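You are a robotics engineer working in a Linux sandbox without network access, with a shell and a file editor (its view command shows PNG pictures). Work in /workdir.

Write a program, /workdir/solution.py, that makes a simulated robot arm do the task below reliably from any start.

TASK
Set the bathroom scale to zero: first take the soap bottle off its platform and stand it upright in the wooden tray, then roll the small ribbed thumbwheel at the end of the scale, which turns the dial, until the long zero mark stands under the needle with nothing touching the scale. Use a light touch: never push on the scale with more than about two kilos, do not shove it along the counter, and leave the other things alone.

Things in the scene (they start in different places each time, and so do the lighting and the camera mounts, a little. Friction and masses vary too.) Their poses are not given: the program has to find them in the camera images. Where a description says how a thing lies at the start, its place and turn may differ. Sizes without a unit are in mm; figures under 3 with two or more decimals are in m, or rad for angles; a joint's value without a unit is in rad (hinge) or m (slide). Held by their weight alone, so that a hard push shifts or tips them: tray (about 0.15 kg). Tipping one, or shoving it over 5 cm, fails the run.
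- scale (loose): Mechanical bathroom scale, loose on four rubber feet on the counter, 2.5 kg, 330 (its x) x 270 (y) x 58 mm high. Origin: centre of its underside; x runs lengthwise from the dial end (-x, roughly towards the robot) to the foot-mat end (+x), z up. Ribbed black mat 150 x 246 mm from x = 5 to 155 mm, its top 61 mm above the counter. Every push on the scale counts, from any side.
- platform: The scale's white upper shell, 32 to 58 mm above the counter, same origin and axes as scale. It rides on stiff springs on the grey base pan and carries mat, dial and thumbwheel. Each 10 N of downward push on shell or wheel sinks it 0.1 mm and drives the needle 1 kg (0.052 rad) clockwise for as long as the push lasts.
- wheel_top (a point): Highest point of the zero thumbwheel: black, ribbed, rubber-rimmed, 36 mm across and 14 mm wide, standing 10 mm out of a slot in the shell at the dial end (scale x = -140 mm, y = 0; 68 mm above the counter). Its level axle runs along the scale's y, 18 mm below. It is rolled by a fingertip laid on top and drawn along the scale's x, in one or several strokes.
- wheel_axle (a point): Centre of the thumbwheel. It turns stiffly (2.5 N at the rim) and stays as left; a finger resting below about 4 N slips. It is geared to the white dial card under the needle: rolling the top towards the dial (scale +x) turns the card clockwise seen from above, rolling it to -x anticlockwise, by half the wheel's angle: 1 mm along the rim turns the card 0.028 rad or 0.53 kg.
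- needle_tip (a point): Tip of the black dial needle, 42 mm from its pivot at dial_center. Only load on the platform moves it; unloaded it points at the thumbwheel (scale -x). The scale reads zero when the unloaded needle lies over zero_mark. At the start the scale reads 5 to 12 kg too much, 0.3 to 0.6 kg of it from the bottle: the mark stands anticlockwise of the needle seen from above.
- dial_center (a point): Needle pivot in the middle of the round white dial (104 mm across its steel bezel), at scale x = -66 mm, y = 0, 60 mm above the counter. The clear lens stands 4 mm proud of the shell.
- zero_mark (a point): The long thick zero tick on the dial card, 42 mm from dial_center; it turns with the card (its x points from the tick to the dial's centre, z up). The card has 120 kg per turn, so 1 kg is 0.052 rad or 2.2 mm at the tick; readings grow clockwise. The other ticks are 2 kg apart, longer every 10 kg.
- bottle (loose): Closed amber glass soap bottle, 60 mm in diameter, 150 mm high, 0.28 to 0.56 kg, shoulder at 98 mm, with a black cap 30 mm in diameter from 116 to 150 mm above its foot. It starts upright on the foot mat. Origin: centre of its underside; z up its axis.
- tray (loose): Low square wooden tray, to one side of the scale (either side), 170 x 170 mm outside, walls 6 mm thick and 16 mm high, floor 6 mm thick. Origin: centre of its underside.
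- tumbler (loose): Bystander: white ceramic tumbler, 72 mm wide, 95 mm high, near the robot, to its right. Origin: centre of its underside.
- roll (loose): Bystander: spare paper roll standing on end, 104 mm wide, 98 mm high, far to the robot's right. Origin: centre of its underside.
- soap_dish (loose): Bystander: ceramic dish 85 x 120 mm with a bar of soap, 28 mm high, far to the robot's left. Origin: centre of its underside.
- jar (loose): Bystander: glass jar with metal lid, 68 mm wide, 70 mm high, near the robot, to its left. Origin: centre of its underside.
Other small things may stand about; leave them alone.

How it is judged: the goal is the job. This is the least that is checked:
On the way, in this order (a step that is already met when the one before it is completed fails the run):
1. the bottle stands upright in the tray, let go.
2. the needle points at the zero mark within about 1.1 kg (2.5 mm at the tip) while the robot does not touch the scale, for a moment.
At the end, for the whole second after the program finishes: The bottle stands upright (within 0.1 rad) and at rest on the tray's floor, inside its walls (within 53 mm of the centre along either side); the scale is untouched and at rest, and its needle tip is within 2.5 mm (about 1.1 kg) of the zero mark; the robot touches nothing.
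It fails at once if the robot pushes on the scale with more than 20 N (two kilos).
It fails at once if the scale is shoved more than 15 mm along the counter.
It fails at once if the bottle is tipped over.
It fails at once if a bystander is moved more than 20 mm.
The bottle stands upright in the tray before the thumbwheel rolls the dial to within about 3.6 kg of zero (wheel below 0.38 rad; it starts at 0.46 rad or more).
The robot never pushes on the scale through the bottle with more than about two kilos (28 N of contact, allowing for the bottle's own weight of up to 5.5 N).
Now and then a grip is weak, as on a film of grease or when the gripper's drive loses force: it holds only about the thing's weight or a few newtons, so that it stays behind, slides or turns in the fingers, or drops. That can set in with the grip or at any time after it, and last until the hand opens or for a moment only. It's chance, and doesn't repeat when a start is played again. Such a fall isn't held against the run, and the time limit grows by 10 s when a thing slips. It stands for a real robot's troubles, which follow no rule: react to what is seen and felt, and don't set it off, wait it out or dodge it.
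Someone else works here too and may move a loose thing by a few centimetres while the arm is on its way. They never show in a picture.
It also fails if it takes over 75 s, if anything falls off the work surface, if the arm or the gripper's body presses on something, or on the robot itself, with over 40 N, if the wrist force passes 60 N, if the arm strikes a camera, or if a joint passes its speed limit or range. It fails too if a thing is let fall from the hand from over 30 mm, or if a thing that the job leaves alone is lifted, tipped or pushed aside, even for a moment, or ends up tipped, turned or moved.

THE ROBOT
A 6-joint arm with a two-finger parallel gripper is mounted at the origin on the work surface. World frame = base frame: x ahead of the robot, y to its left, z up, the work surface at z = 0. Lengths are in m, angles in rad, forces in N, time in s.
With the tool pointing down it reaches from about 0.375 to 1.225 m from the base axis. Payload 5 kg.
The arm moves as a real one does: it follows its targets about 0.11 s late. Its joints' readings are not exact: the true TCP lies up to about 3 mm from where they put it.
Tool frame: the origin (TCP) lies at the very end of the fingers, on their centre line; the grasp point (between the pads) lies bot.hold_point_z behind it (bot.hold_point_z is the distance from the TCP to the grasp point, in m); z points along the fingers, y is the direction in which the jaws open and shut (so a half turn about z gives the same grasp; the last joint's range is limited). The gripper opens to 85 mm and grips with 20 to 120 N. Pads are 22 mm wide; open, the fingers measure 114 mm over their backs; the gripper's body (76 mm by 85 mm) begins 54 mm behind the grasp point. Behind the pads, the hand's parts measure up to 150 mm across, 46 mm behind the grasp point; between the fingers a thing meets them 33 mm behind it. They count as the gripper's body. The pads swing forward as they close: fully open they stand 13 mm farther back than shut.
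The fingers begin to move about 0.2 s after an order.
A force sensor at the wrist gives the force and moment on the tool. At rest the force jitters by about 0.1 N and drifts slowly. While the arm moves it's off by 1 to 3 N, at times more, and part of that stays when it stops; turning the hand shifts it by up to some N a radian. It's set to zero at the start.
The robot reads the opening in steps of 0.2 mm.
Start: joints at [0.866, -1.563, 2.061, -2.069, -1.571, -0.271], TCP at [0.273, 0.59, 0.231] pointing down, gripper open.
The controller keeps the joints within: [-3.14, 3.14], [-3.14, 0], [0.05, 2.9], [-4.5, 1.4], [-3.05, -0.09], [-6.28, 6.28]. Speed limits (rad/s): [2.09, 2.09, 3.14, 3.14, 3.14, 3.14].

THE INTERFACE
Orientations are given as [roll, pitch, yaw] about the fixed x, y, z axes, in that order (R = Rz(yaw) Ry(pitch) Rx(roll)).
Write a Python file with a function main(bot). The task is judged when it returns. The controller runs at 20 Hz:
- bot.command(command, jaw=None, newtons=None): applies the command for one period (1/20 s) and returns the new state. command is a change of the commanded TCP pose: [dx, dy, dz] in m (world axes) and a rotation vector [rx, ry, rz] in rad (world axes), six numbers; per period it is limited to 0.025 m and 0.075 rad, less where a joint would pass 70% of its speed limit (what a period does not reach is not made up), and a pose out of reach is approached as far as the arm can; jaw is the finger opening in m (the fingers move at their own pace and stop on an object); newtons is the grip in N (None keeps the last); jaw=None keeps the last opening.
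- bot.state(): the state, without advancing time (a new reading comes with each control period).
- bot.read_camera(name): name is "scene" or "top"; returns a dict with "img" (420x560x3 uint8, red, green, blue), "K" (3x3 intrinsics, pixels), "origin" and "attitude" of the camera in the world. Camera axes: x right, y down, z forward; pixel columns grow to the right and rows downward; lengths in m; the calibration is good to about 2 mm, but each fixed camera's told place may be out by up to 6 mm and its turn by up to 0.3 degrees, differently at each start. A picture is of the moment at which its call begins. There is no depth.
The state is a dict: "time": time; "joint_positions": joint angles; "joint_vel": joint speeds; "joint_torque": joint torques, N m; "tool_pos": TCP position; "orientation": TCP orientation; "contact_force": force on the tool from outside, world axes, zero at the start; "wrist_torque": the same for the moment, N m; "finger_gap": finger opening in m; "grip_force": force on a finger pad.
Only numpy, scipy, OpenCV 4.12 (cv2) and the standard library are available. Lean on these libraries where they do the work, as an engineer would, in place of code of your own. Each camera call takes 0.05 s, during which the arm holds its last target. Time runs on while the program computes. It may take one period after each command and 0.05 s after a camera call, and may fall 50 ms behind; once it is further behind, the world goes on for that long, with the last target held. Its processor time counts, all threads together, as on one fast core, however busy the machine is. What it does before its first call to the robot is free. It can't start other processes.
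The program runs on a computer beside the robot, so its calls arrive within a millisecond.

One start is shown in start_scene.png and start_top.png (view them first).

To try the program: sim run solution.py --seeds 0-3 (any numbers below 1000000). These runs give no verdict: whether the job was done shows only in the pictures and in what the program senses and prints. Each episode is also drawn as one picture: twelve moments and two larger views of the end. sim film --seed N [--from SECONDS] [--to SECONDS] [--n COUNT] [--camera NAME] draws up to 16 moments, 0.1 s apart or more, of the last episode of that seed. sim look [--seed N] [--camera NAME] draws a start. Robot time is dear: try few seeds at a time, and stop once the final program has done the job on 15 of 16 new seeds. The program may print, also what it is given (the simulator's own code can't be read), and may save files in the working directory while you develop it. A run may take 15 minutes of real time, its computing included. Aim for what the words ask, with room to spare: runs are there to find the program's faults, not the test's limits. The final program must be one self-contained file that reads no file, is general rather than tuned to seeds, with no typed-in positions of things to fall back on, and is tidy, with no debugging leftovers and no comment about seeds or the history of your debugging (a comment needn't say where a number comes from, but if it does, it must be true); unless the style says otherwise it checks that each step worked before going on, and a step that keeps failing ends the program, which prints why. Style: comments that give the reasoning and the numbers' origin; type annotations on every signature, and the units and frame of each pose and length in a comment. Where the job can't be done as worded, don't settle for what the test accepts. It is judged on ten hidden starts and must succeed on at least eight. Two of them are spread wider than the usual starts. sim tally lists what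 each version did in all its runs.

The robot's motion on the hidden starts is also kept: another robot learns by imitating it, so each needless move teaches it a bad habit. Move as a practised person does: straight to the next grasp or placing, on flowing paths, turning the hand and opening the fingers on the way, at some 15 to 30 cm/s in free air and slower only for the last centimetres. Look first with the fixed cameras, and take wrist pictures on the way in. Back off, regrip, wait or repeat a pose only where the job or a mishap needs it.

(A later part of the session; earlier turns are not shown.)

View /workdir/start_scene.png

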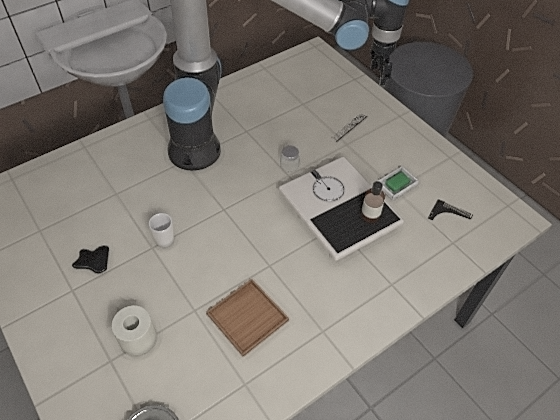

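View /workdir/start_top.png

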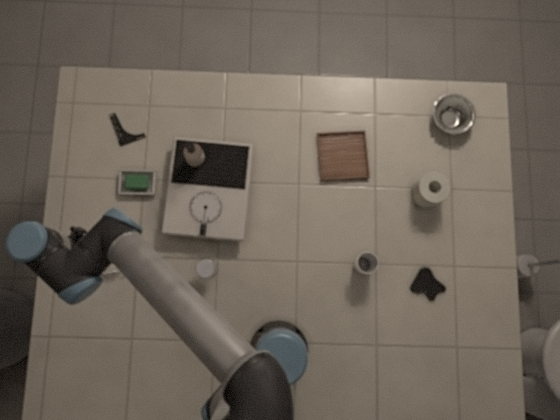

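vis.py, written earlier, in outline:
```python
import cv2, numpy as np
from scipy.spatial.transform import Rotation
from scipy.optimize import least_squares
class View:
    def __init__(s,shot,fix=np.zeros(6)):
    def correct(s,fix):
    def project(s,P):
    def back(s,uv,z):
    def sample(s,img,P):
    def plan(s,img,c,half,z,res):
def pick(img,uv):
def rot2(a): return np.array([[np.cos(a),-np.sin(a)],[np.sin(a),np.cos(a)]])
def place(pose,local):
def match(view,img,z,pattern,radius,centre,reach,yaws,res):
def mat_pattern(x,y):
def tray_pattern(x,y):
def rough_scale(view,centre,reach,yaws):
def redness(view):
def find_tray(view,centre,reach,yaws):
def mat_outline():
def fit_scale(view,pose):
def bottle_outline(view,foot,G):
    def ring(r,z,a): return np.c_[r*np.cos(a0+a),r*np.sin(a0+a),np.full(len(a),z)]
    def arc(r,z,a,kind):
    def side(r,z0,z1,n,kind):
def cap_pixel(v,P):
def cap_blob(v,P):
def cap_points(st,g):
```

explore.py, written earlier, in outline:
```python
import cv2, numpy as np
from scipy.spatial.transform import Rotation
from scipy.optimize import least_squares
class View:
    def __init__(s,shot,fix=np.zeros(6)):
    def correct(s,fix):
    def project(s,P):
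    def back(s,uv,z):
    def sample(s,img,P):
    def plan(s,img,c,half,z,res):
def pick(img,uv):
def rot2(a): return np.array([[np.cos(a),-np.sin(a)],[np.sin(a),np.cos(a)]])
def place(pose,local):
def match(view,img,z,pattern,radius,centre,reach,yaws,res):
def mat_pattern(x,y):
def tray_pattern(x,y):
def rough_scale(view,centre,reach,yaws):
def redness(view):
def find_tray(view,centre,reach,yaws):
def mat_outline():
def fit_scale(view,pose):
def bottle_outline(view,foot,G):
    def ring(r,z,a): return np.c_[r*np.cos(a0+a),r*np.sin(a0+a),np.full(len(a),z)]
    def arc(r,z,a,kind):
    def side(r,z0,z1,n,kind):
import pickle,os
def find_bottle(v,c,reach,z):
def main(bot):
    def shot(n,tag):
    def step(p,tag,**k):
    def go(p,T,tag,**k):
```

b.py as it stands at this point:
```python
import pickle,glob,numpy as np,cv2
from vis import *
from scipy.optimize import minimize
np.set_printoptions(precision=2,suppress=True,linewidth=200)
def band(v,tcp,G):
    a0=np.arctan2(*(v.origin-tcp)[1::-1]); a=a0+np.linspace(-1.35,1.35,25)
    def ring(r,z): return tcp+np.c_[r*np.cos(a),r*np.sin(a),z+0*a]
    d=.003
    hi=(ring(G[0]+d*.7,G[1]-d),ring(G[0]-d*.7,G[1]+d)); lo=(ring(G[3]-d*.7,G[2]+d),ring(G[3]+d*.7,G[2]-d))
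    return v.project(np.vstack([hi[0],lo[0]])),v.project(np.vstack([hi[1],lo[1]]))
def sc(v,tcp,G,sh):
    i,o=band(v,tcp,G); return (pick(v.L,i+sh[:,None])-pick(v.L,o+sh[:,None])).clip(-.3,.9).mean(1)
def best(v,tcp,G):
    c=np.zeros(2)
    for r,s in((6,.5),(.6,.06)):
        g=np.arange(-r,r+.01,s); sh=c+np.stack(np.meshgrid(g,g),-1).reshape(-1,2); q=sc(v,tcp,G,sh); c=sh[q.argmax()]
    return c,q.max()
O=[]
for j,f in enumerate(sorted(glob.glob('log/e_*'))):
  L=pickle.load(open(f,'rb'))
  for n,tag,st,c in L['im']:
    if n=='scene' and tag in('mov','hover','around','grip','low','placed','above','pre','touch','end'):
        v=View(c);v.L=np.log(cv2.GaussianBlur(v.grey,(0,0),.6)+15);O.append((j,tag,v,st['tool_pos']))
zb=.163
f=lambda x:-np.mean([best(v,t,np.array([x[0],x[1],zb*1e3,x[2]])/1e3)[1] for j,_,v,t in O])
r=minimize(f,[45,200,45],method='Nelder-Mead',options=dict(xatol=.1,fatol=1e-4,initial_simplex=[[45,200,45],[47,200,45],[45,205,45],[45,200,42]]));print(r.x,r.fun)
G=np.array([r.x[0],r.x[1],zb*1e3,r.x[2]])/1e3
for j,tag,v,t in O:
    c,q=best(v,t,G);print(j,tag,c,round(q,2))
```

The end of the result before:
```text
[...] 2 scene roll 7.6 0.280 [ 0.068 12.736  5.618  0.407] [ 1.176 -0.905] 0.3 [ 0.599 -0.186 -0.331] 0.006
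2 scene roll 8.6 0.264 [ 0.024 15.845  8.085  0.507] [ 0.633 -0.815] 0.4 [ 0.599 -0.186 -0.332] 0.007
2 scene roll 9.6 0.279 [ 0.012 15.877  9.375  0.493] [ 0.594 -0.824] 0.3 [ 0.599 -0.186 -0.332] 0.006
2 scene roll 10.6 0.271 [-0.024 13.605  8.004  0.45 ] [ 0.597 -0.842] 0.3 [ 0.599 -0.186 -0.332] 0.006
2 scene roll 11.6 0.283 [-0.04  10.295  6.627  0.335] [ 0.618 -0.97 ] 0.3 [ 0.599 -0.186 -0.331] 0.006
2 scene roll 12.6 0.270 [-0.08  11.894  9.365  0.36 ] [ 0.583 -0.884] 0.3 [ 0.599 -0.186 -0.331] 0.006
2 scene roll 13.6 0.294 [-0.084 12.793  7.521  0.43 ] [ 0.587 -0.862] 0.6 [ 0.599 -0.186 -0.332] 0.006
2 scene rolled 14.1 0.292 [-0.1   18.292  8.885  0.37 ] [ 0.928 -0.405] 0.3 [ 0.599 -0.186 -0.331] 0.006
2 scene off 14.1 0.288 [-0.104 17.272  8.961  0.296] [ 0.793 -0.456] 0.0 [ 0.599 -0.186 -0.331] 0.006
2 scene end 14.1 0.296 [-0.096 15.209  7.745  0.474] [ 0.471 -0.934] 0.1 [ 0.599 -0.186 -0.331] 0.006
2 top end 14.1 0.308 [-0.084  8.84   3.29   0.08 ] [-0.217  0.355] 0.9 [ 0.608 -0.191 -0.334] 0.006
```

```bash
cd /workdir; cat > b.py <<'E'
import pickle,glob,numpy as np,cv2
from vis import *
from scipy.optimize import minimize
np.set_printoptions(precision=2,suppress=True,linewidth=200)
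def band(v,tcp,G):
    a0=np.arctan2(*(v.origin-tcp)[1::-1])
    def ring(r,z,a): return tcp+np.c_[r*np.cos(a0+a),r*np.sin(a0+a),z+0*a]
    d=.0025;a=np.linspace(-1.3,1.3,25);b=np.linspace(-.9,.9,17);s=np.repeat([-np.pi/2,np.pi/2],6);z=G[1]+np.tile(np.linspace(.005,.04,6),2)
    I=[ring(G[0]+d,G[1]-d,a),ring(G[0]-d,G[2]+d,b),ring(G[3]+d,z,s)]
    O=[ring(G[0]-d,G[1]+d,a),ring(G[0]+d,G[2]-d,b),ring(G[3]-d,z,s)]
    return v.project(np.vstack(I)),v.project(np.vstack(O))
def sc(v,tcp,G,sh):
    i,o=band(v,tcp,G); return np.tanh(pick(v.L,i+sh[:,None])-pick(v.L,o+sh[:,None])).mean(1)
def best(v,tcp,G):
    c=np.zeros(2)
    for r,s in((7,.5),(.6,.06)):
        g=np.arange(-r,r+.01,s); sh=c+np.stack(np.meshgrid(g,g),-1).reshape(-1,2); q=sc(v,tcp,G,sh); c=sh[q.argmax()]
    return c,q.max()
O=[]
for j,f in enumerate(sorted(glob.glob('log/e_*'))):
  L=pickle.load(open(f,'rb'))
  for n,tag,st,c in L['im']:
    if n=='scene' and tag in('mov','hover','grip','overtray','low','above','pre','end'):
        v=View(c);v.L=np.log(cv2.GaussianBlur(v.grey,(0,0),.6)+15);O.append((j,tag,v,st['tool_pos']))
zt=223
f=lambda x:-np.mean([best(v,t,np.array([x[0],zt,x[1],x[2]])/1e3)[1] for j,_,v,t in O])
r=minimize(f,[45,182,45],method='Nelder-Mead',options=dict(xatol=.1,fatol=1e-4,initial_simplex=[[45,182,45],[47,182,45],[45,186,45],[45,182,43]]));print(r.x,r.fun)
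G=np.array([r.x[0],zt,r.x[1],r.x[2]])/1e3
ims=[]
for j,tag,v,t in O:
    c,q=best(v,t,G);print(j,tag,c,round(q,2))
    i,o=band(v,t,G);u=(i+o)/2+c;o=u.mean(0).astype(int)-20
    im=cv2.resize(v.rgb[o[1]:o[1]+40,o[0]:o[0]+40]*1.3,None,fx=6,fy=6,interpolation=cv2.INTER_CUBIC).clip(0,255).astype(np.uint8)
    for p in u: cv2.circle(im,tuple(((p-o+.5)*6).astype(int)),1,(0,255,0),-1)
    ims.append(im)
cv2.imwrite('a.png',np.vstack([np.hstack(ims[k:k+8]) for k in(0,8,16)])[...,::-1])
E
python3 b.py
```

View /workdir/a.png

```text
[ 37.75 181.88  43.26] -0.5760838389396667
0 mov [0.88 0.32] 0.45
0 hover [0.88 0.26] 0.45
0 grip [1.  0.3] 0.39
0 overtray [ 0.26 -0.56] 0.5
0 low [ 0.2  -0.56] 0.46
0 above [ 1.12 -0.12] 0.43
0 pre [0.88 0.12] 0.39
0 end [ 0.26 -0.56] 0.44
1 mov [0.06 2.62] 0.64
1 hover [-0.06  2.74] 0.66
1 grip [0.32 2.56] 0.67
1 overtray [2.12 3.94] 0.57
1 low [2.18 3.94] 0.55
1 above [0.38 2.82] 0.67
1 pre [0.56 2.62] 0.63
1 end [0.26 2.44] 0.64
2 mov [2.3  0.12] 0.65
2 hover [ 2.   -0.12] 0.64
2 grip [ 2.18 -0.06] 0.62
2 overtray [-0.18 -1.3 ] 0.74
2 low [-0.12 -1.24] 0.71
2 above [ 1.44 -0.5 ] 0.64
2 pre [ 1.5  -0.62] 0.65
2 end [ 0.68 -0.62] 0.64
```

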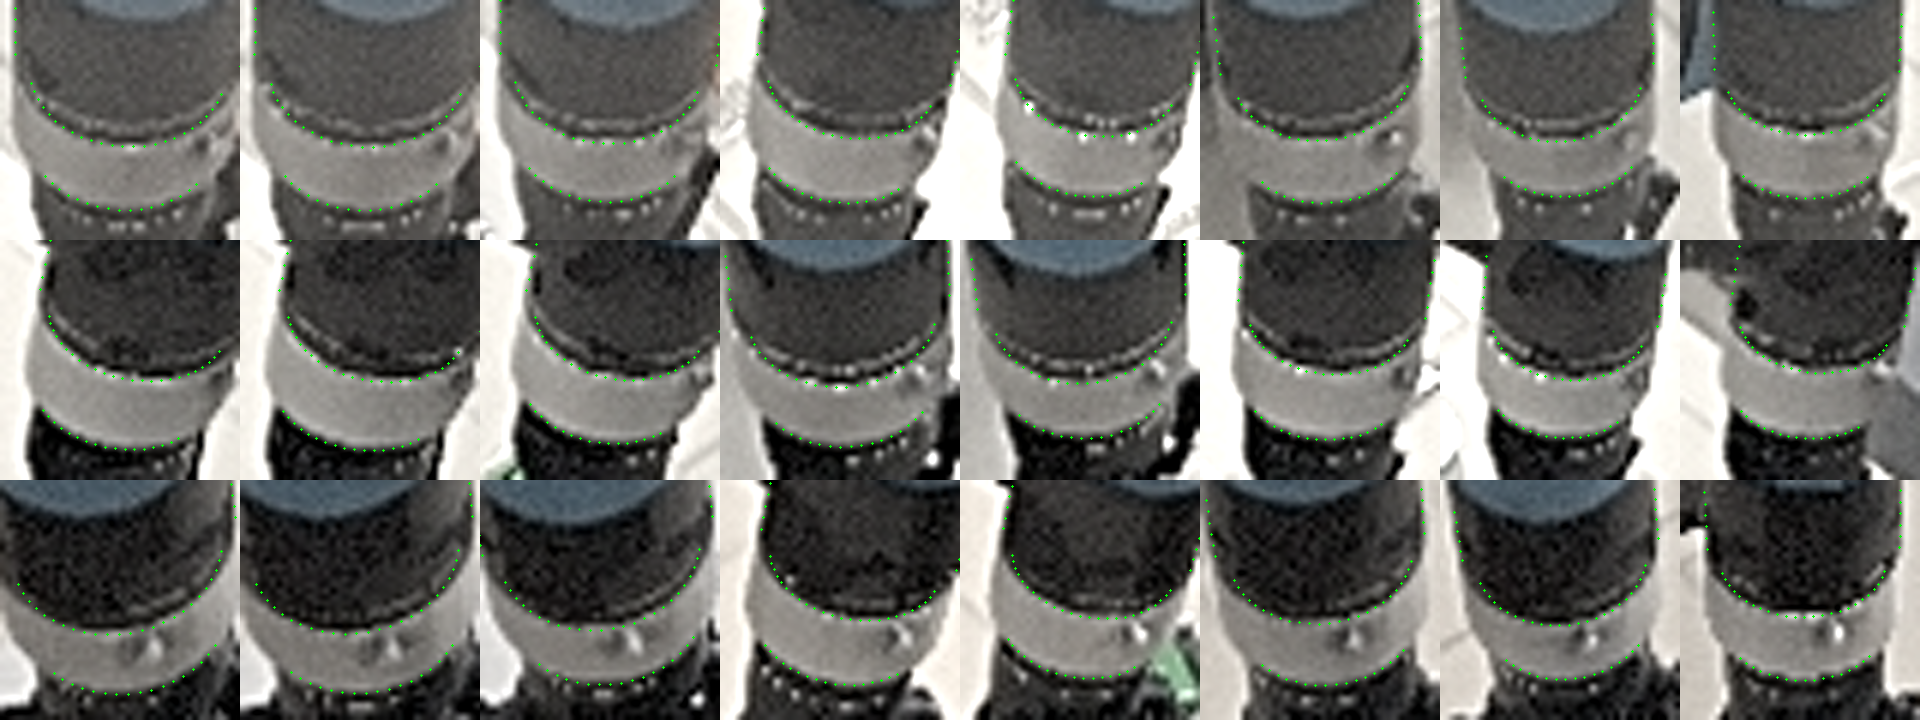

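```bash
cd /workdir; cat >> b.py <<'E'
from explore import find_bottle
print()
for j,f in enumerate(sorted(glob.glob('log/e_*'))):
  L=pickle.load(open(f,'rb'))
  for n,tag,st,c in L['im']:
    if n=='scene' and tag in('around','grip','lifted','overtray','low','placed'):
        v=View(c);v.L=np.log(cv2.GaussianBlur(v.grey,(0,0),.6)+15);t=st['tool_pos']
        z={'around':.061,'grip':.061,'placed':.006}.get(tag,t[2]-.1195-(.005 if j==0 and tag!='lifted' else 0))
        b,s=find_bottle(v,t[:2],.02,z); sh=best(v,t,G)[0]
        P=np.r_[b,z+.08]; bc=v.back(v.project(P)-sh,P[2])
        Rm=rot2(st['orientation'][2])
        print(j,tag,'px',v.project(P)-v.project(np.r_[t[:2],P[2]]),'band',sh,'raw',(b-t[:2])@Rm*1e3,'corr',(bc-t)[:2]@Rm*1e3,round(s,2))
E
python3 b.py | tail -18
```

```text
0 around px [ 0.68 -1.01] band [0.94 0.38] raw [-1.1   3.65] corr [-3.77  2.54] 1.36
0 grip px [ 0.96 -1.19] band [1.  0.3] raw [-0.99  4.64] corr [-3.58  3.23] 1.22
0 lifted px [ 1.22 -1.16] band [1.   0.38] raw [-0.44  5.08] corr [-3.19  3.86] 1.28
0 overtray px [ 1.7  -2.01] band [ 0.26 -0.56] raw [-1.92  9.78] corr [-0.94  7.54] 0.77
0 low px [ 1.89 -2.13] band [ 0.2  -0.56] raw [-1.81 10.77] corr [-0.69  8.63] 0.59
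0 placed px [ 1.25 -2.38] band [ 0.2  -0.62] raw [-3.91 10.  ] corr [-2.62  7.68] 0.61
1 around px [0.67 1.5 ] band [0.32 2.56] raw [ 5.15 -3.15] corr [-1.87  3.99] 1.19
1 grip px [-0.25  0.7 ] band [0.32 2.56] raw [ 1.18 -2.66] corr [-5.86  4.49] 1.24
1 lifted px [0.35 0.3 ] band [0.32 2.56] raw [ 1.49 -0.18] corr [-5.52  6.96] 1.19
1 overtray px [0.55 1.94] band [2.12 3.94] raw [ 5.65 -3.21] corr [-7.82  1.36] 1.05
1 low px [0.67 1.8 ] band [2.18 3.94] raw [ 5.71 -2.72] corr [-8.24  1.78] 0.79
1 placed px [ 1.71 -2.81] band [2.   3.74] raw [-3.31  9.98] corr [-16.55  14.47] 0.54
2 around px [-0.09 -1.38] band [ 2.18 -0.06] raw [-3.96  0.75] corr [-5.49 -4.81] 2.2
2 grip px [ 1.33 -1.67] band [ 2.18 -0.06] raw [-3.69  4.55] corr [-5.22 -1.02] 1.8
2 lifted px [ 0.98 -1.86] band [2.3  0.12] raw [-4.47  3.75] corr [-6.58 -1.93] 1.84
2 overtray px [-0.79 -2.46] band [-0.18 -1.3 ] raw [-9.5   1.48] corr [-4.69  0.  ] 0.87
2 low px [ 0.37 -2.29] band [-0.12 -1.24] raw [-7.96  4.66] corr [-3.34  3.1 ] 0.9
2 placed px [-0.08 -2.34] band [-0.18 -1.18] raw [-8.58  3.38] corr [-4.12  2.1 ] 1.23
```

```bash
cd /workdir; cat > solution.py <<'E'
"""Zero a bathroom scale: soap bottle into the tray, then roll the thumbwheel.

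Lengths are in m, angles in rad, forces in N and times in s. Points are in the world frame unless
a comment names another. A "pose" is [x, y, yaw] on the counter; a "hand pose" is [x, y, z, yaw]
of the TCP with the fingers pointing straight down.

The top camera gives the first overview. The scene camera looks in under the hand, so it does the
fine work: it follows each target on the way in, and reads the dial while the wheel is rolled.
"""
from collections import deque
from dataclasses import dataclass
from typing import Any, Callable, Optional

import cv2
import numpy as np
from scipy.spatial.transform import Rotation
from scipy.special import ndtr

Array = np.ndarray

# The scale, in its own frame (from the task's description).
MAT_X, MAT_HALF, MAT_Z = 0.080, (0.075, 0.123), 0.061
SCALE_HALF = (0.165, 0.135)
FACE_Z = 0.060                      # the dial card, and near enough the mat's outline
DIAL_X = -0.066
WHEEL_X, WHEEL_Z = -0.140, 0.068
RIM_PER_RAD = 0.036                 # rim travel per rad of the card: 18 mm radius, geared 2:1
NEEDLE_PER_N = 0.0052               # rad clockwise

# The tray and the bottle (from the description; the label was measured in pictures).
TRAY_HALF, TRAY_FLOOR = 0.085, 0.006
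BODY_R, LABEL_Z = 0.030, (0.025, 0.080)
CAP_R, CAP_Z = 0.015, (0.116, 0.150)

# The steel band on the wrist, measured in pictures: radius, heights above the TCP, and the radius
# of the dark housing above it.
BAND_R, BAND_Z, HOUSING_R = 0.040, (0.1915, 0.2325), 0.0433

PERIOD = 0.05
GRIP_HEIGHT = 0.120                 # TCP above the bottle's foot: pads on all but 4 mm of the cap
GRIP_N = 50.0                       # nine times the heaviest bottle's weight on each pad
CARRY_FOOT_Z = 0.086                # clears the wheel by 18 mm, and keeps any fall short
OPEN, RELEASE = 0.085, 0.060        # finger openings
TIP_GAP = 0.003                     # nearly shut: the two tips together are wider than the wheel
PRESS_N = 8.0                       # twice what the wheel needs, well under the 20 N allowed
HALF_STROKE = 0.013                 # half a 22 mm pad, plus 2 mm on its edge
ZERO_TOLERANCE = 0.03               # half of the 0.059 rad (2.5 mm at the tip) allowed
TRIES = 4


class Failure(Exception):
    """A step did not work; the message says why."""


# ---------------------------------------------------------------------------------- geometry

def turn(yaw: float) -> Array:
    """2x2 rotation about z."""
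    return np.array([[np.cos(yaw), -np.sin(yaw)], [np.sin(yaw), np.cos(yaw)]])


def to_world(pose: Array, local: Any) -> Array:
    """Points (..., 2 or 3) given in the frame of a pose, in the world."""
    points = np.array(local, float)
    points[..., :2] = points[..., :2] @ turn(pose[2]).T + pose[:2]
    return points


def inset(pose: Array, half: Any, point: Array) -> float:
    """How far a point lies inside the rectangle of these half sizes at a pose (< 0: outside)."""
    return float(np.min(half - np.abs((point[:2] - pose[:2]) @ turn(pose[2]))))


def square_grid(reach: float, step: float) -> Array:
    """Offsets (n, 2) that cover +-reach."""
    ticks = np.arange(-reach, reach + step / 2, step)
    return np.stack(np.meshgrid(ticks, ticks), -1).reshape(-1, 2)


def ring(radius: float, z: Any, angles: Array) -> Array:
    """Points (n, 3) on an upright cylinder about the origin."""
    return np.c_[radius * np.cos(angles), radius * np.sin(angles), z + np.zeros_like(angles)]


# ------------------------------------------------------------------------------------ vision

class View:
    """One picture, with its camera model and the place of the TCP when it was taken."""

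    def __init__(self, shot: dict, tcp: Array, shift: Array) -> None:
        rgb = shot["img"].astype(np.float32)
        self.grey = cv2.cvtColor(rgb, cv2.COLOR_RGB2GRAY)
        # Both maps are ratios, so they hardly depend on how bright the room is.
        self.light = np.log(self.grey + 10)
        self.red = (rgb[..., 0] - rgb[..., 1]) / (rgb[..., 0] + rgb[..., 1] + 20)
        self.origin = np.asarray(shot["origin"])
        self.matrix = shot["K"] @ Rotation.from_euler("xyz", shot["attitude"]).as_matrix().T
        self.tcp = tcp
        self.shift = shift          # pixels: where things appear, less where the model puts them

    def project(self, points: Array) -> Array:
        """World points (..., 3) to pixels (..., 2)."""
        rays = (points - self.origin) @ self.matrix.T
        return rays[..., :2] / rays[..., 2:] + self.shift

    def unproject(self, pixels: Array, z: float) -> Array:
        """Pixels (..., 2) to world points (..., 3) at height z."""
        rays = np.insert(pixels - self.shift, 2, 1, axis=-1) @ np.linalg.inv(self.matrix).T
        return self.origin + rays * (z - self.origin[2]) / rays[..., 2:]

    def bearing(self, point: Array) -> float:
        """Direction from a point towards the camera, seen from above."""
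        return float(np.arctan2(self.origin[1] - point[1], self.origin[0] - point[0]))


def sample(image: Array, pixels: Array) -> Array:
    """Interpolated values at pixels (n, m, 2)."""
    return cv2.remap(image, pixels.astype(np.float32), None, cv2.INTER_LINEAR,
                     borderMode=cv2.BORDER_REPLICATE)


def match_pattern(view: View, image: Array, z: float, pattern: Callable, around: Array,
                  reach: tuple, cell: float) -> tuple[Array, float]:
    """Best pose of a flat pattern at height z, within reach (x, y, yaw) of a pose, and its score.

    pattern(x, y) gives the masks of the parts that are high and low in the image; it fits in a
    circle of 0.21 m. The score is the difference of the two parts' means.
    """
    def cells(half: Array) -> Array:
        axes = [np.arange(-n, n + 1) * cell for n in half]
        return np.stack(np.meshgrid(*axes, indexing="ij"), -1)

    span, margin = (np.array(reach[:2]) / cell).astype(int), np.full(2, int(0.21 / cell))
    plan = sample(image, view.project(np.insert(around[:2] + cells(span + margin), 2, z, axis=-1)))
    best, best_score = around, -np.inf
    for yaw in around[2] + np.arange(-reach[2], reach[2] + 0.01, 0.1):
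        local = cells(margin) @ turn(yaw)
        high, low = pattern(local[..., 0], local[..., 1])
        kernel = (high / high.sum() - low / low.sum()).astype(np.float32)
        _, score, _, (col, row) = cv2.minMaxLoc(cv2.matchTemplate(plan, kernel, cv2.TM_CCORR))
        if score > best_score:
            best, best_score = np.r_[around[:2] + ([row, col] - span) * cell, yaw], score
    return best, best_score


def tray_pattern(x: Array, y: Array) -> tuple[Array, Array]:
    """The tray, and a strip of counter around it (tray frame)."""
    size = np.maximum(abs(x), abs(y))
    return size < TRAY_HALF, (size > TRAY_HALF) & (size < TRAY_HALF + 0.02)


def find_tray(view: View, around: Array, reach: tuple) -> Optional[Array]:
    """Pose of the tray: a square redder than the counter (by 0.08 or more when in full view)."""
    pose, score = match_pattern(view, view.red, 0.012, tray_pattern, around, reach, 0.005)
    return pose if score > 0.035 else None


def scale_pattern(x: Array, y: Array) -> tuple[Array, Array]:
    """The white shell and the black mat (scale frame)."""
    mat = (abs(x - MAT_X) < MAT_HALF[0]) & (abs(y) < MAT_HALF[1])
    return (x > DIAL_X) & (x < SCALE_HALF[0]) & (abs(y) < SCALE_HALF[1]) & ~mat, mat


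def fit_mat(view: View, pose: Array) -> Optional[Array]:
    """Refine the scale's pose on the mat's four edges; None if under half of them fit."""
    rows = [(MAT_X + s * MAT_HALF[0], y, s, 0) for s in (-1, 1) for y in np.linspace(-.11, .11, 30)]
    rows += [(MAT_X + x, s * MAT_HALF[1], 0, s) for s in (-1, 1) for x in np.linspace(-.06, .06, 18)]
    points, normals = np.hsplit(np.array(rows), 2)
    # Unknowns: shift in x and y, turn, and the even shrinking of a dark patch by blur.
    design = np.c_[normals, points[:, 0] * normals[:, 1] - points[:, 1] * normals[:, 0],
                   np.ones(len(points))]
    for reach in (0.014, 0.006):
        steps = np.arange(-reach, reach, 0.0005)
        probes = np.insert(points[:, None] + normals[:, None] * steps[:, None], 2, FACE_Z, axis=-1)
        profiles = sample(view.grey, view.project(to_world(pose, probes)))
        slopes = cv2.GaussianBlur(np.gradient(profiles, axis=1), (17, 1), 2.5)
        peaks = slopes.max(1)
        near_peak = abs(steps - steps[slopes.argmax(1), None]) < 0.005
        mass = (slopes - peaks[:, None] / 2).clip(0) * near_peak
        offsets = mass @ steps / (mass.sum(1) + 1e-9)
        strong = peaks > 0.4 * np.percentile(peaks, 75)
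        weights = strong.astype(float)
        for tolerance in (0.004, 0.003, 0.002, 0.0015, 0.0012, 0.0012):   # sheds hidden stretches
            change = np.linalg.lstsq(design * weights[:, None], offsets * weights, rcond=None)[0]
            misses = offsets - design @ change
            weights = strong / (1 + (misses / tolerance) ** 2)
        pose = pose + np.r_[turn(pose[2]) @ change[:2], change[2]]
    return pose if np.mean(strong & (abs(misses) < 0.0015)) > 0.5 else None


def find_scale(view: View, around: Array, reach: tuple) -> Optional[Array]:
    """Pose of the scale, within reach (x, y, yaw) of a pose."""
    pose, score = match_pattern(view, view.light, FACE_Z, scale_pattern, around, reach, 0.007)
    return fit_mat(view, pose) if score > 0.25 else None


def best_bottle(view: View, feet: Array) -> tuple[Array, float]:
    """Which of the foot points (n, 3) suits an upright bottle best, and how well (up to 4).

    The score adds up the contrast across the label's lower edge, sides and upper edge and across
    the cap's outline, each saturated so that one strong stray edge cannot win.
    """
    centre = feet.mean(0)
    facing = view.bearing(centre)
    front, flanks = facing + np.linspace(-1.4, 1.4, 12), facing + np.repeat([-1.57, 1.57], 4)
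    edges = [(BODY_R, LABEL_Z[0], front),
             (BODY_R, np.tile(np.linspace(LABEL_Z[0] + 0.01, LABEL_Z[1] - 0.005, 4), 2), flanks),
             (BODY_R, LABEL_Z[1], front),
             (CAP_R, np.repeat(CAP_Z, 6), np.r_[front[1::2], front[1::2] + np.pi])]
    # Over a few centimetres the outline only moves in the picture; its shape stays.
    middle = np.array([0, 0, LABEL_Z[1]])
    moves = (view.project(feet + middle) - view.project(centre + middle))[:, None]
    maps = np.dstack([2 * view.light, 16 * view.red])
    lower, sides, upper, cap = (
        sample(maps, view.project(centre + ring(radius - 0.003, z, angles)) + moves)
        - sample(maps, view.project(centre + ring(radius + 0.003, z, angles)) + moves)
        for radius, z, angles in edges)
    scores = (np.tanh(lower[..., 0] - lower[..., 1]).mean(1)        # white label on amber glass
              + np.tanh(abs(sides[..., 0] - sides[..., 1])).mean(1)  # label on any background
              + np.tanh(2 * upper[..., 1]).mean(1)                   # amber glass above the label
              - np.tanh(cap[..., 0]).mean(1))                        # black cap
    return feet[scores.argmax()], float(scores.max())


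def find_bottle(view: View, around: Array, reach: float) -> Optional[Array]:
    """Foot (x, y, z) of the bottle standing at the height of `around`, within reach of it."""
    for half, step in ((reach, 0.004), (0.006, 0.0005)):
        around, score = best_bottle(view, around + np.insert(square_grid(half, step), 2, 0, axis=1))
    return around if score > 1.2 else None


def find_hang(view: View) -> Optional[float]:
    """How far the held bottle's foot hangs below the TCP; None if it is not seen there."""
    drops = np.arange(-0.005, 0.04, 0.001) + GRIP_HEIGHT
    sideways = turn(view.bearing(view.tcp))[:, 1]       # sway across the line of sight
    feet = np.array([np.r_[view.tcp[:2] + sway * sideways, view.tcp[2] - drop]
                     for sway in np.arange(-0.008, 0.009, 0.002) for drop in drops])
    foot, score = best_bottle(view, feet)
    return float(view.tcp[2] - foot[2]) if score > 1.0 else None


def find_band_shift(view: View) -> Optional[Array]:
    """The view's true pixel shift, from the wrist's steel band.

    The camera's told pose is out by up to 15 mm at the counter, and the TCP by 3 mm. Near the hand
    both amount to one shift of the picture, and the band shows it.
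    """
    facing = view.bearing(view.tcp)
    upper, lower = facing + np.linspace(-1.3, 1.3, 25), facing + np.linspace(-0.9, 0.9, 17)
    flanks = facing + np.repeat([-1.57, 1.57], 6)
    flank_z = BAND_Z[1] + np.tile(np.linspace(0.0, 0.035, 6), 2)
    bright, dark = (view.project(view.tcp + np.vstack([ring(BAND_R + d, BAND_Z[1] - d, upper),
                                                       ring(BAND_R - d, BAND_Z[0] + d, lower),
                                                       ring(HOUSING_R + d, flank_z, flanks)]))
                    - view.shift for d in (0.0025, -0.0025))
    light = cv2.GaussianBlur(view.light, (0, 0), 0.6)
    shift = np.zeros(2)
    for reach, step in ((8.0, 0.5), (0.6, 0.1)):
        shifts = (shift + square_grid(reach, step))[:, None]
        scores = np.tanh(sample(light, bright + shifts) - sample(light, dark + shifts)).mean(1)
        shift = shifts[scores.argmax(), 0]
    return shift if scores.max() > 0.25 else None


def read_dial(view: View, scale: Array, load: float) -> Optional[float]:
    """Angle of the zero mark, anticlockwise from where the unloaded needle points.

    The mark is under a pixel wide, so a blurred model of all the long ticks is fitted to every
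    pixel of the card. The needle, deflected by the load (N), is fitted too, so that it cannot pull
    the reading when the mark passes under it. Good to about 0.01 rad.
    """
    centre = to_world(scale, [DIAL_X, 0, FACE_Z])
    pixels = np.round(view.project(centre)) + square_grid(24, 1).reshape(49, 49, 2)
    patch = sample(view.grey, pixels)
    darkness = 1 - patch / cv2.medianBlur(patch.astype(np.uint8), 7).clip(1)
    # Card coordinates with x along the unloaded needle, centred on the hub as it is seen.
    local = (centre - view.unproject(pixels, FACE_Z))[..., :2] @ turn(scale[2])
    hub = np.linalg.norm(local, axis=-1) < 0.008
    if darkness[hub].max() < 0.15:
        return None
    local -= np.average(local[hub], 0, (darkness[hub] - 0.2 * darkness[hub].max()).clip(0))
    radius, angle = np.linalg.norm(local, axis=-1), np.arctan2(local[..., 1], local[..., 0])
    card = (radius > 0.009) & (radius < 0.043)
    radius, angle, darkness = radius[card], angle[card], darkness[card]
    blur = 0.0017                   # about half a pixel

    def line(off: Array) -> Array:
        return np.exp(-0.5 * (radius * off / blur) ** 2)

    # As measured in pictures, the mark reaches in to 31 mm and the 10 kg ticks to 38 mm.
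    trials = np.arange(-0.4, 1.0, 0.004)
    off, pitch = angle - trials[:, None], np.pi / 6
    ticks = line((off + pitch / 2) % pitch - pitch / 2) * np.where(
        abs(off) < pitch / 2, ndtr((radius - 0.031) / blur), 0.5 * ndtr((radius - 0.038) / blur))
    needle = line(angle + NEEDLE_PER_N * load) * ndtr((0.042 - radius) / blur)
    bezel = np.exp((radius - 0.043) / 0.002)
    fixed = np.linalg.qr(np.c_[needle, bezel, np.ones_like(radius)])[0]
    ticks -= ticks @ fixed @ fixed.T
    darkness = darkness - fixed @ (fixed.T @ darkness)
    fits = ticks @ darkness / np.linalg.norm(ticks, axis=1)
    noise = np.sqrt((darkness @ darkness - fits.max() ** 2) / len(darkness))
    return float(trials[fits.argmax()]) if fits.max() > 6 * noise else None


# ------------------------------------------------------------------------------------ motion

@dataclass(frozen=True)
class Pace:
    """Speed limits (m/s) across and up or down, and the acceleration (m/s^2)."""
    across: float
    vertical: float
    acceleration: float


FREE = Pace(0.28, 0.20, 0.7)
LADEN = Pace(0.22, 0.14, 0.5)
YAW_LEVER = 0.15                    # m per rad: makes the hand's turn part of the move across


def steer(error: Array, velocity: Array, top_speed: float, acceleration: float, dt: float) -> Array:
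    """Next velocity towards a goal `error` away: ramp up, cruise, brake, and ease in at the end."""
    distance = np.linalg.norm(error) + 1e-9
    braking = 0.8 * acceleration
    ease = 0.1 * braking            # the last millimetres decay with a time constant of 0.1 s
    speed = min(top_speed, np.sqrt(2 * braking * distance + ease ** 2) - ease)
    change = error / distance * speed - velocity
    return velocity + change * min(1, acceleration * dt / (np.linalg.norm(change) + 1e-9))


class Arm:
    """Steers the commanded hand pose smoothly towards a goal that may change at any time."""

    def __init__(self, bot: Any) -> None:
        self.bot = bot
        self.state = bot.state()
        self.pose = np.r_[self.state["tool_pos"], self.state["orientation"][2]]   # planned
        self.sent = self.pose.copy()
        self.velocity = np.zeros(4)
        self.planned_until = self.time
        self.jaw = OPEN
        self.pushes: deque = deque([0.0], maxlen=5)

    @property
    def time(self) -> float:
        return self.state["time"]

    @property
    def tcp(self) -> Array:
        return np.asarray(self.state["tool_pos"])

    @property
    def push(self) -> float:
        """Upward force on the hand, including the sensor's drift."""
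        return float(self.state["contact_force"][2])

    def steady_push(self) -> float:
        """The upward force over the last quarter second, as a baseline."""
        return float(np.median(self.pushes))

    def step(self, goal: Array, pace: Pace, before_picture: bool = False) -> None:
        """One control period towards a hand pose."""
        # The target stands still during a picture; half of that time is made up beforehand and
        # half afterwards, so that the arm's own lag smooths the hitch away.
        until = self.time + PERIOD * (1.5 if before_picture else 1.0)
        dt = np.clip(until - self.planned_until, PERIOD, 1.6 * PERIOD)
        self.planned_until = until
        lever = np.array([1, 1, 1, YAW_LEVER])
        error = (goal - self.pose) * lever
        for axes, speed in (([0, 1, 3], pace.across), ([2], pace.vertical)):
            self.velocity[axes] = steer(error[axes], self.velocity[axes], speed,
                                        pace.acceleration, dt)
        self.pose = self.pose + self.velocity / lever * dt
        self.send()

    def nudge(self, change: Any) -> None:
        """One control period with a small direct change (x, y, z), for work in contact."""
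        self.velocity[:] = 0
        self.pose = self.pose + np.r_[change, 0]
        self.planned_until = self.time + PERIOD
        self.send()

    def halt(self) -> None:
        """Stop where the hand really is, rather than where its target has run ahead to."""
        self.nudge(self.tcp - self.pose[:3])

    def send(self) -> None:
        """Command the planned pose; what exceeds a period's limits is sent with the next."""
        change = self.pose - self.sent
        change /= max(1, np.linalg.norm(change[:3]) / 0.0245, abs(change[3]) / 0.073)
        self.sent = self.sent + change
        self.state = self.bot.command(np.r_[change[:3], 0, 0, change[3]], jaw=self.jaw,
                                      newtons=GRIP_N)
        self.pushes.append(self.push)

    def picture(self, camera: str, shift: Array) -> View:
        tcp = np.asarray(self.bot.state()["tool_pos"])
        shot = self.bot.read_camera(camera)
        self.state = self.bot.state()
        return View(shot, tcp, shift)

    def left_across(self, goal: Array) -> float:
        """Level distance from the planned pose to a goal."""
        return float(np.linalg.norm(goal[:2] - self.pose[:2]))

    def near(self, goal: Array, tolerance: float) -> bool:
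        return bool(np.linalg.norm(goal[:3] - self.pose[:3]) < tolerance)

    def arc(self, goal: Array, cruise_z: float, slope: float) -> Array:
        """Where to head now, to reach a goal by way of cruise_z and down a funnel of this slope.

        The hand sets off across during the last 12 mm of its rise, and sinks only as it closes in.
        """
        z = min(cruise_z, goal[2] + slope * max(self.left_across(goal) - 0.004, 0))
        heading = (self.pose if self.pose[2] < z - 0.012 else goal).copy()
        heading[2] = z
        return heading

    def rise_to(self, z: float) -> None:
        goal = np.r_[self.pose[:2], z, self.pose[3]]
        while not self.near(goal, 0.001):
            self.step(goal, FREE)


# --------------------------------------------------------------------------------------- job

class Job:
    """The steps of the task, and what is known about the things."""

    def __init__(self, bot: Any) -> None:
        self.arm = Arm(bot)
        self.shifts: deque = deque(maxlen=3)    # the scene camera's latest pixel shifts
        self.last_look = -np.inf
        self.scale, self.tray, self.bottle = self.survey()      # pose, pose, foot (x, y, z)

    def look(self) -> View:
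        """A scene picture, corrected by the wrist band whenever the hand moves slowly."""
        self.last_look = self.arm.time
        view = self.arm.picture("scene", np.zeros(2))
        shift = find_band_shift(view) if np.linalg.norm(self.arm.velocity) < 0.3 else None
        if shift is not None:
            self.shifts.append(shift)
        if self.shifts:
            view.shift = np.median(self.shifts, 0)
        return view

    def advance(self, heading: Array, pace: Pace, watch: bool) -> Optional[View]:
        """One step of a move; if watching, every quarter second it also gives a picture."""
        due = watch and self.arm.time - self.last_look > 0.19
        self.arm.step(heading, pace, due)
        return self.look() if due else None

    def survey(self) -> tuple[Array, Array, Array]:
        """Find scale, tray and bottle on the counter within the arm's reach."""
        ahead = np.array([0.65, 0.0, 0.0])
        for _ in range(TRIES):
            top, scene = (self.arm.picture(name, np.zeros(2)) for name in ("top", "scene"))
            for view in (top, scene):
                scale = find_scale(view, ahead, (0.35, 0.6, 1.0))
                tray = find_tray(view, ahead, (0.35, 0.65, 0.8))
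                if scale is None or tray is None:
                    continue
                bottle = find_bottle(scene, to_world(scale, [MAT_X, 0, MAT_Z]), 0.13)
                if bottle is not None:
                    return scale, tray, bottle
        raise Failure("could not find the scale, the tray and the bottle in the pictures")

    def follow_scale(self, view: View) -> bool:
        """Update the scale's pose, which someone may have shifted; True if it was seen."""
        pose = find_scale(view, self.scale, (0.07, 0.07, 0.3))
        if pose is not None:
            self.scale = pose
        return pose is not None

    def follow_tray(self, view: View) -> None:
        """Update the tray's pose, ignoring changes as small as the search's own scatter."""
        pose = find_tray(view, self.tray, (0.07, 0.07, 0.2))
        if pose is not None and np.linalg.norm(pose[:2] - self.tray[:2]) > 0.009:
            self.tray = pose

    # ---- the bottle

    def grasp_bottle(self) -> bool:
        """Come down over the cap, following the bottle by eye, and close on it."""
        arm = self.arm
        arm.jaw = OPEN
        seen_at = -np.inf
        cruise_z = MAT_Z + CAP_Z[1] + 0.02
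        baseline = arm.steady_push()
        while True:
            # The hand takes the scale's yaw now, which is the one it needs at the wheel.
            goal = np.r_[self.bottle + [0, 0, GRIP_HEIGHT], self.scale[2]]
            if arm.near(goal, 0.008):
                break
            view = self.advance(arm.arc(goal, cruise_z, 2.0), FREE, arm.left_across(goal) < 0.2)
            foot = view and find_bottle(view, self.bottle, 0.07)
            if foot is not None:
                self.bottle, seen_at = foot, arm.time
            if arm.push - baseline > 8:         # a finger has landed on something
                arm.halt()
                return False
        if arm.time - seen_at > 0.8:
            return False
        # The fingers need half a second to arrive: time to settle, and for a last look.
        arm.jaw = 0.0
        ordered = arm.time
        while arm.state["grip_force"] < 0.6 * GRIP_N and arm.time - ordered < 1.5:
            view = self.advance(goal, FREE, arm.time - ordered < 0.25)
            foot = view and find_bottle(view, self.bottle, 0.012)
            if foot is not None:
                goal[:2] = foot[:2]
        return abs(arm.state["finger_gap"] - 2 * CAP_R) < 0.006

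    def carry_bottle(self) -> None:
        """Take the held bottle to the tray and set it down; stop early if it slips or drops."""
        arm = self.arm
        start = arm.pose.copy()
        cruise_z = CARRY_FOOT_Z + GRIP_HEIGHT
        # A bottle that stayed behind still has its cap between the pads, and a move across would
        # tip it. So see it come up before setting off.
        lifted = np.r_[start[:2], cruise_z, start[3]]
        while arm.tcp[2] < start[2] + 0.011:
            arm.step(lifted, LADEN)
        hang = find_hang(self.look())
        if hang is None or hang > GRIP_HEIGHT + 0.007:
            self.set_down(self.bottle[2], GRIP_HEIGHT + 0.02)
            return
        hang = GRIP_HEIGHT
        while True:
            goal = np.r_[self.tray[:2], TRAY_FLOOR + hang + 0.004, start[3]]
            if arm.near(goal, 0.002):
                break
            # The funnel starts 55 mm out, where the foot is already over the tray.
            heading = arm.arc(goal, CARRY_FOOT_Z + hang, 1.5)
            view = self.advance(heading, LADEN, arm.left_across(goal) < 0.15)
            if arm.state["finger_gap"] < CAP_R:
                self.bottle = arm.tcp - [0, 0, hang]
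                return
            if arm.push > 6:                    # more than the sensor's error: the foot has landed
                arm.halt()
                break
            if view:
                self.follow_tray(view)
                hang = max(GRIP_HEIGHT, find_hang(view) or hang)
        self.set_down(TRAY_FLOOR, hang)

    def set_down(self, floor_z: float, hang: float) -> None:
        """Lower the bottle until the floor takes its weight, and let go."""
        arm = self.arm
        baseline = min(arm.push, arm.steady_push())
        # The foot cannot hang higher than it was gripped; 3 mm more allows for the TCP's error.
        while arm.push < min(baseline + 2.5, 5) and arm.pose[2] > floor_z + GRIP_HEIGHT - 0.003:
            arm.nudge([0, 0, -0.010 * PERIOD])
        arm.jaw = RELEASE
        arm.halt()
        ordered = arm.time
        while arm.state["finger_gap"] < 0.04 and arm.time - ordered < 1.5:
            arm.nudge([0, 0, 0])
        self.bottle = np.r_[arm.tcp[:2], floor_z]

    def refind_bottle(self) -> None:
        """After a mishap: open, lift clear and look where the bottle stands now."""
        self.arm.jaw = OPEN
        self.arm.rise_to(max(self.arm.pose[2], self.bottle[2] + CAP_Z[1] + 0.02))
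        for _ in range(3 * TRIES):              # long enough for a rocking bottle to settle
            view = self.look()
            self.follow_scale(view)
            self.follow_tray(view)
            for z in (MAT_Z, 0.0):
                foot = find_bottle(view, np.r_[self.bottle[:2], z], 0.15)
                if foot is None or (inset(self.scale, SCALE_HALF, foot) > 0) != (z > 0):
                    continue
                if inset(self.tray, TRAY_HALF, foot) > 0:
                    foot = view.unproject(view.project(foot), TRAY_FLOOR)
                self.bottle = foot
                return
        raise Failure("the bottle is not standing anywhere near where it was left")

    def bottle_in_tray(self) -> bool:
        """True if the foot is on the tray's floor, 40 mm or less off centre (53 are allowed)."""
        return self.bottle[2] < 0.01 and inset(self.tray, 0.04, self.bottle) > 0

    def leave_bottle(self) -> bool:
        """Draw the hand up off the cap, and see that the bottle stays standing in the tray."""
        arm = self.arm
        clear_z = self.bottle[2] + CAP_Z[1]
        while arm.pose[2] < clear_z:
            arm.step(np.r_[arm.pose[:2], clear_z + 0.03, arm.pose[3]], FREE)
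        foot = find_bottle(self.look(), self.bottle, 0.02)
        return foot is not None

    def move_bottle(self) -> None:
        for _ in range(TRIES):
            if self.grasp_bottle():
                self.carry_bottle()
                released = self.arm.jaw == RELEASE
                if released and self.bottle_in_tray() and self.leave_bottle():
                    return
            print(f"{self.arm.time:.1f} s: the bottle was not placed; looking for it again")
            self.refind_bottle()
            if self.bottle_in_tray():
                return
        raise Failure("the bottle could not be brought into the tray")

    # ---- the wheel

    def hover_over_wheel(self, cruise_z: float) -> float:
        """Bring the fingertips just above the wheel; returns the zero mark's angle.

        They stand back by half the stroke, so that it is centred on the top of the wheel.
        """
        arm = self.arm
        marks: deque = deque(maxlen=5)
        began = arm.time
        while True:
            back = np.clip(np.median(marks or [0]) * RIM_PER_RAD / 2, -HALF_STROKE, HALF_STROKE)
            # 3.5 mm above the wheel is just more than the TCP's error.
            goal = np.r_[to_world(self.scale, [WHEEL_X - back, 0, WHEEL_Z + 0.0035]), self.scale[2]]
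            if marks and arm.near(goal, 0.001):
                return float(np.median(marks))
            if arm.time - began > 8:
                raise Failure("the dial could not be read")
            if arm.pose[2] > self.bottle[2] + CAP_Z[1] + 0.015:
                arm.jaw = TIP_GAP
            view = self.advance(arm.arc(goal, cruise_z, 1.0), FREE, arm.left_across(goal) < 0.2)
            mark = read_dial(view, self.scale, 0) if view and self.follow_scale(view) else None
            if mark is not None:
                marks.append(mark)

    def touch_wheel(self) -> Optional[float]:
        """Sink onto the wheel; returns the force baseline, or None if there was no wheel.

        The contact measured 12 N/mm, so at 4 mm/s the arm's lag of 0.11 s costs about 5 N.
        """
        arm = self.arm
        for _ in range(4):                      # lets the sensor's error of motion die away
            arm.nudge([0, 0, -0.002 * PERIOD])
        baseline = min(arm.push, arm.steady_push())
        while arm.push - baseline < 1.5:
            if arm.pose[2] < WHEEL_Z - 0.005:
                return None
            arm.nudge([0, 0, -0.004 * PERIOD])
        return baseline

    def roll_wheel(self, mark: float, baseline: float, press: float) -> None:
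        """One stroke along the scale's x at a steady press (N), until the mark reaches zero."""
        arm = self.arm
        along = turn(self.scale[2])[:, 0]
        wheel = to_world(self.scale, [WHEEL_X, 0])

        def travel(point: Array) -> float:
            return float((point[:2] - wheel) @ along)

        # Each reading says where the stroke must end. The median of the latest ones averages out
        # the pixel grid, and still follows if the finger slips.
        ends = deque([travel(arm.tcp) + mark * RIM_PER_RAD] * 3, maxlen=7)
        limit = HALF_STROKE + 0.002
        began, rolling = arm.time, False
        while arm.time - began < 6:
            load = arm.push - baseline
            rolling = rolling or load > 0.75 * press
            left = np.clip(np.median(ends), -limit, limit) - travel(arm.pose)
            if left * np.sign(mark) < 0.0001 or load > 15:
                break
            advance = np.clip(0.5 * left, -0.0007, 0.0007) if rolling else 0.0
            # 0.012 mm per N and period removes a seventh of the force's error each time.
            rise = np.clip(1.2e-5 * (load - press), -0.0001, 0.0003)
            arm.nudge(np.r_[advance * along, rise])
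            if rolling and arm.time - self.last_look > 0.14:
                view = self.look()
                reading = read_dial(view, self.scale, load)
                if reading is not None:
                    ends.append(travel(view.tcp) + reading * RIM_PER_RAD)
        for _ in range(2):                      # the arm catches up with its target
            arm.nudge([0, 0, 0])

    def lift_and_read(self) -> Optional[float]:
        """Lift off the wheel, reading the unloaded dial on the way; the mark's angle."""
        arm = self.arm
        goal = np.r_[arm.pose[:2], WHEEL_Z + 0.04, arm.pose[3]]
        marks = []
        for _ in range(30):
            view = self.advance(goal, LADEN, arm.tcp[2] > WHEEL_Z + 0.004)
            mark = read_dial(view, self.scale, 0) if view and self.follow_scale(view) else None
            if mark is not None:
                marks.append(mark)
            if len(marks) >= 3 and arm.near(goal, 0.001):
                break
        return float(np.median(marks)) if marks else None

    def zero_dial(self) -> float:
        """Stroke the wheel until the unloaded dial reads zero; returns the mark's last angle."""
        cruise_z = self.bottle[2] + CAP_Z[1] + 0.03
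        for attempt in range(TRIES + 1):
            mark = self.hover_over_wheel(cruise_z)
            baseline = self.touch_wheel()
            if baseline is not None:
                # A stroke that fell short may have slipped, so later ones press a little harder.
                self.roll_wheel(mark, baseline, PRESS_N + min(attempt, 3))
            left = self.lift_and_read()
            if left is not None and abs(left) < ZERO_TOLERANCE:
                return left
            print(f"{self.arm.time:.1f} s: the dial is not at zero yet (mark at {left} rad)")
            cruise_z = self.arm.pose[2]
        raise Failure("the thumbwheel did not bring the dial to zero")


def main(bot: Any) -> None:
    try:
        job = Job(bot)
        job.move_bottle()
        mark = job.zero_dial()
    except Failure as failure:
        print(f"Stopped: {failure}.")
        return
    print(f"Done: the bottle is in the tray and the dial reads {mark / 0.0524:+.2f} kg.")
E
cat > devtail.py <<'E'

import pickle, time as _t
_main=main
LOG={'st':[],'im':[],'ev':[]}
class Spy:
    def __init__(s,b): s.b=b; s.hold_point_z=b.hold_point_z; s.sum=np.zeros(6)
    def state(s): return s.b.state()
    def command(s,c,**k):
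        r=s.b.command(c,**k); s.sum=s.sum+c; LOG['st'].append((PH[0],s.sum,r,k)); return r
    def read_camera(s,n):
        st=s.b.state(); c=s.b.read_camera(n); LOG['im'].append((n,PH[0],st,c)); return c
PH=['']
def _ph(name):
    f=getattr(Job,name)
    def g(s,*a):
        PH[0]=name; r=f(s,*a); LOG['ev'].append((s.arm.time,name,a,r)); return r
    setattr(Job,name,g)
for _n in 'survey grasp_bottle carry_bottle set_down refind_bottle leave_bottle hover_over_wheel touch_wheel roll_wheel lift_and_read'.split(): _ph(_n)
def _fn(name):
    f=globals()[name]
    def g(v,*a):
        r=f(v,*a); LOG['ev'].append((LOG['im'][-1][2]['time'],name,PH[0],r)); return r
    globals()[name]=g
for _n in 'find_band_shift find_bottle best_bottle find_hang find_scale find_tray read_dial'.split(): _fn(_n)
def main(bot):
    try: _main(Spy(bot))
    finally:
        o=LOG['im'][0][3]['origin']; n='log/r_%d_%d.pkl'%(o[0]*1e4,o[1]*1e4)
        print(n); pickle.dump(LOG,open(n,'wb'))
E
cat > ev.py <<'E'
import pickle,sys,numpy as np
np.set_printoptions(precision=4,suppress=True,linewidth=200)
L=pickle.load(open(sys.argv[1],'rb'))
last=None
for t,n,a,r in L['ev']:
    if n=='best_bottle': last=r[1]; continue
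    print('%.2f'%t,n,a,r,'score %.2f'%last if n in('find_bottle','find_hang') else '')
if len(sys.argv)>2:
  for ph,c,s,k in L['st']:
    if float(sys.argv[2])<=s['time']<=float(sys.argv[3]): print('%.2f'%s['time'],ph,(s['tool_pos']*1e3).round(1),s['contact_force'].round(1),s['wrist_torque'].round(2),'%.1f %.0f'%(s['finger_gap']*1e3,s['grip_force']))
E
cat solution.py devtail.py > dev.py; sim run dev.py --seeds 0-3
```

```text
seed 0: ran (31.37 s, 0.12 s of it while the program computed)
  peaks (forces smoothed over 0.04 s; joint_speed as a share of its limit): {'wrist_N': 21.22, 'joint_speed': 0.36}
  printed:
    14.0 s: the dial is not at zero yet (mark at 0.37600000000000067 rad)
    18.1 s: the dial is not at zero yet (mark at 0.2960000000000006 rad)
    22.1 s: the dial is not at zero yet (mark at 0.22400000000000053 rad)
    25.8 s: the dial is not at zero yet (mark at 0.14400000000000046 rad)
    Done: the bottle is in the tray and the dial reads -0.53 kg.
    log/r_1405_359.pkl
seed 1: ran (32.21 s, 0.06 s of it while the program computed)
  peaks (forces smoothed over 0.04 s; joint_speed as a share of its limit): {'wrist_N': 14.71, 'joint_speed': 0.31}
  printed:
    16.8 s: the dial is not at zero yet (mark at 0.26400000000000057 rad)
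    22.9 s: the dial is not at zero yet (mark at None rad)
    Stopped: the dial could not be read.
    log/r_1399_565.pkl
seed 2: ran (28.57 s, 0.12 s of it while the program computed)
  peaks (forces smoothed over 0.04 s; joint_speed as a share of its limit): {'wrist_N': 23.69, 'joint_speed': 0.34}; upsets: ['tray was moved 19 mm at 8.0 s']
  printed:
    16.2 s: the dial is not at zero yet (mark at 0.21200000000000052 rad)
    20.0 s: the dial is not at zero yet (mark at 0.14000000000000046 rad)
    23.7 s: the dial is not at zero yet (mark at 0.0720000000000004 rad)
    Done: the bottle is in the tray and the dial reads +0.31 kg.
    log/r_1377_279.pkl
seed 3: ran (30.67 s, 0.17 s of it while the program computed)
  peaks (forces smoothed over 0.04 s; joint_speed as a share of its limit): {'wrist_N': 21.37, 'joint_speed': 0.25}; upsets: ['tray was moved 25 mm at 4.8 s']
  printed:
    13.3 s: the dial is not at zero yet (mark at 0.4320000000000007 rad)
    17.6 s: the dial is not at zero yet (mark at 0.33600000000000063 rad)
    21.6 s: the dial is not at zero yet (mark at 0.26800000000000057 rad)
    25.5 s: the dial is not at zero yet (mark at 0.1840000000000005 rad)
    29.3 s: the dial is not at zero yet (mark at 0.0800000000000004 rad)
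    Stopped: the thumbwheel did not bring the dial to zero.
    log/r_1666_244.pkl
seed 0 drawn, picture: /workdir/pics/film_11_0.png
seed 1 drawn, picture: /workdir/pics/film_11_1.png
seed 2 drawn, picture: /workdir/pics/film_11_2.png
seed 3 drawn, picture: /workdir/pics/film_11_3.png
4 run
```

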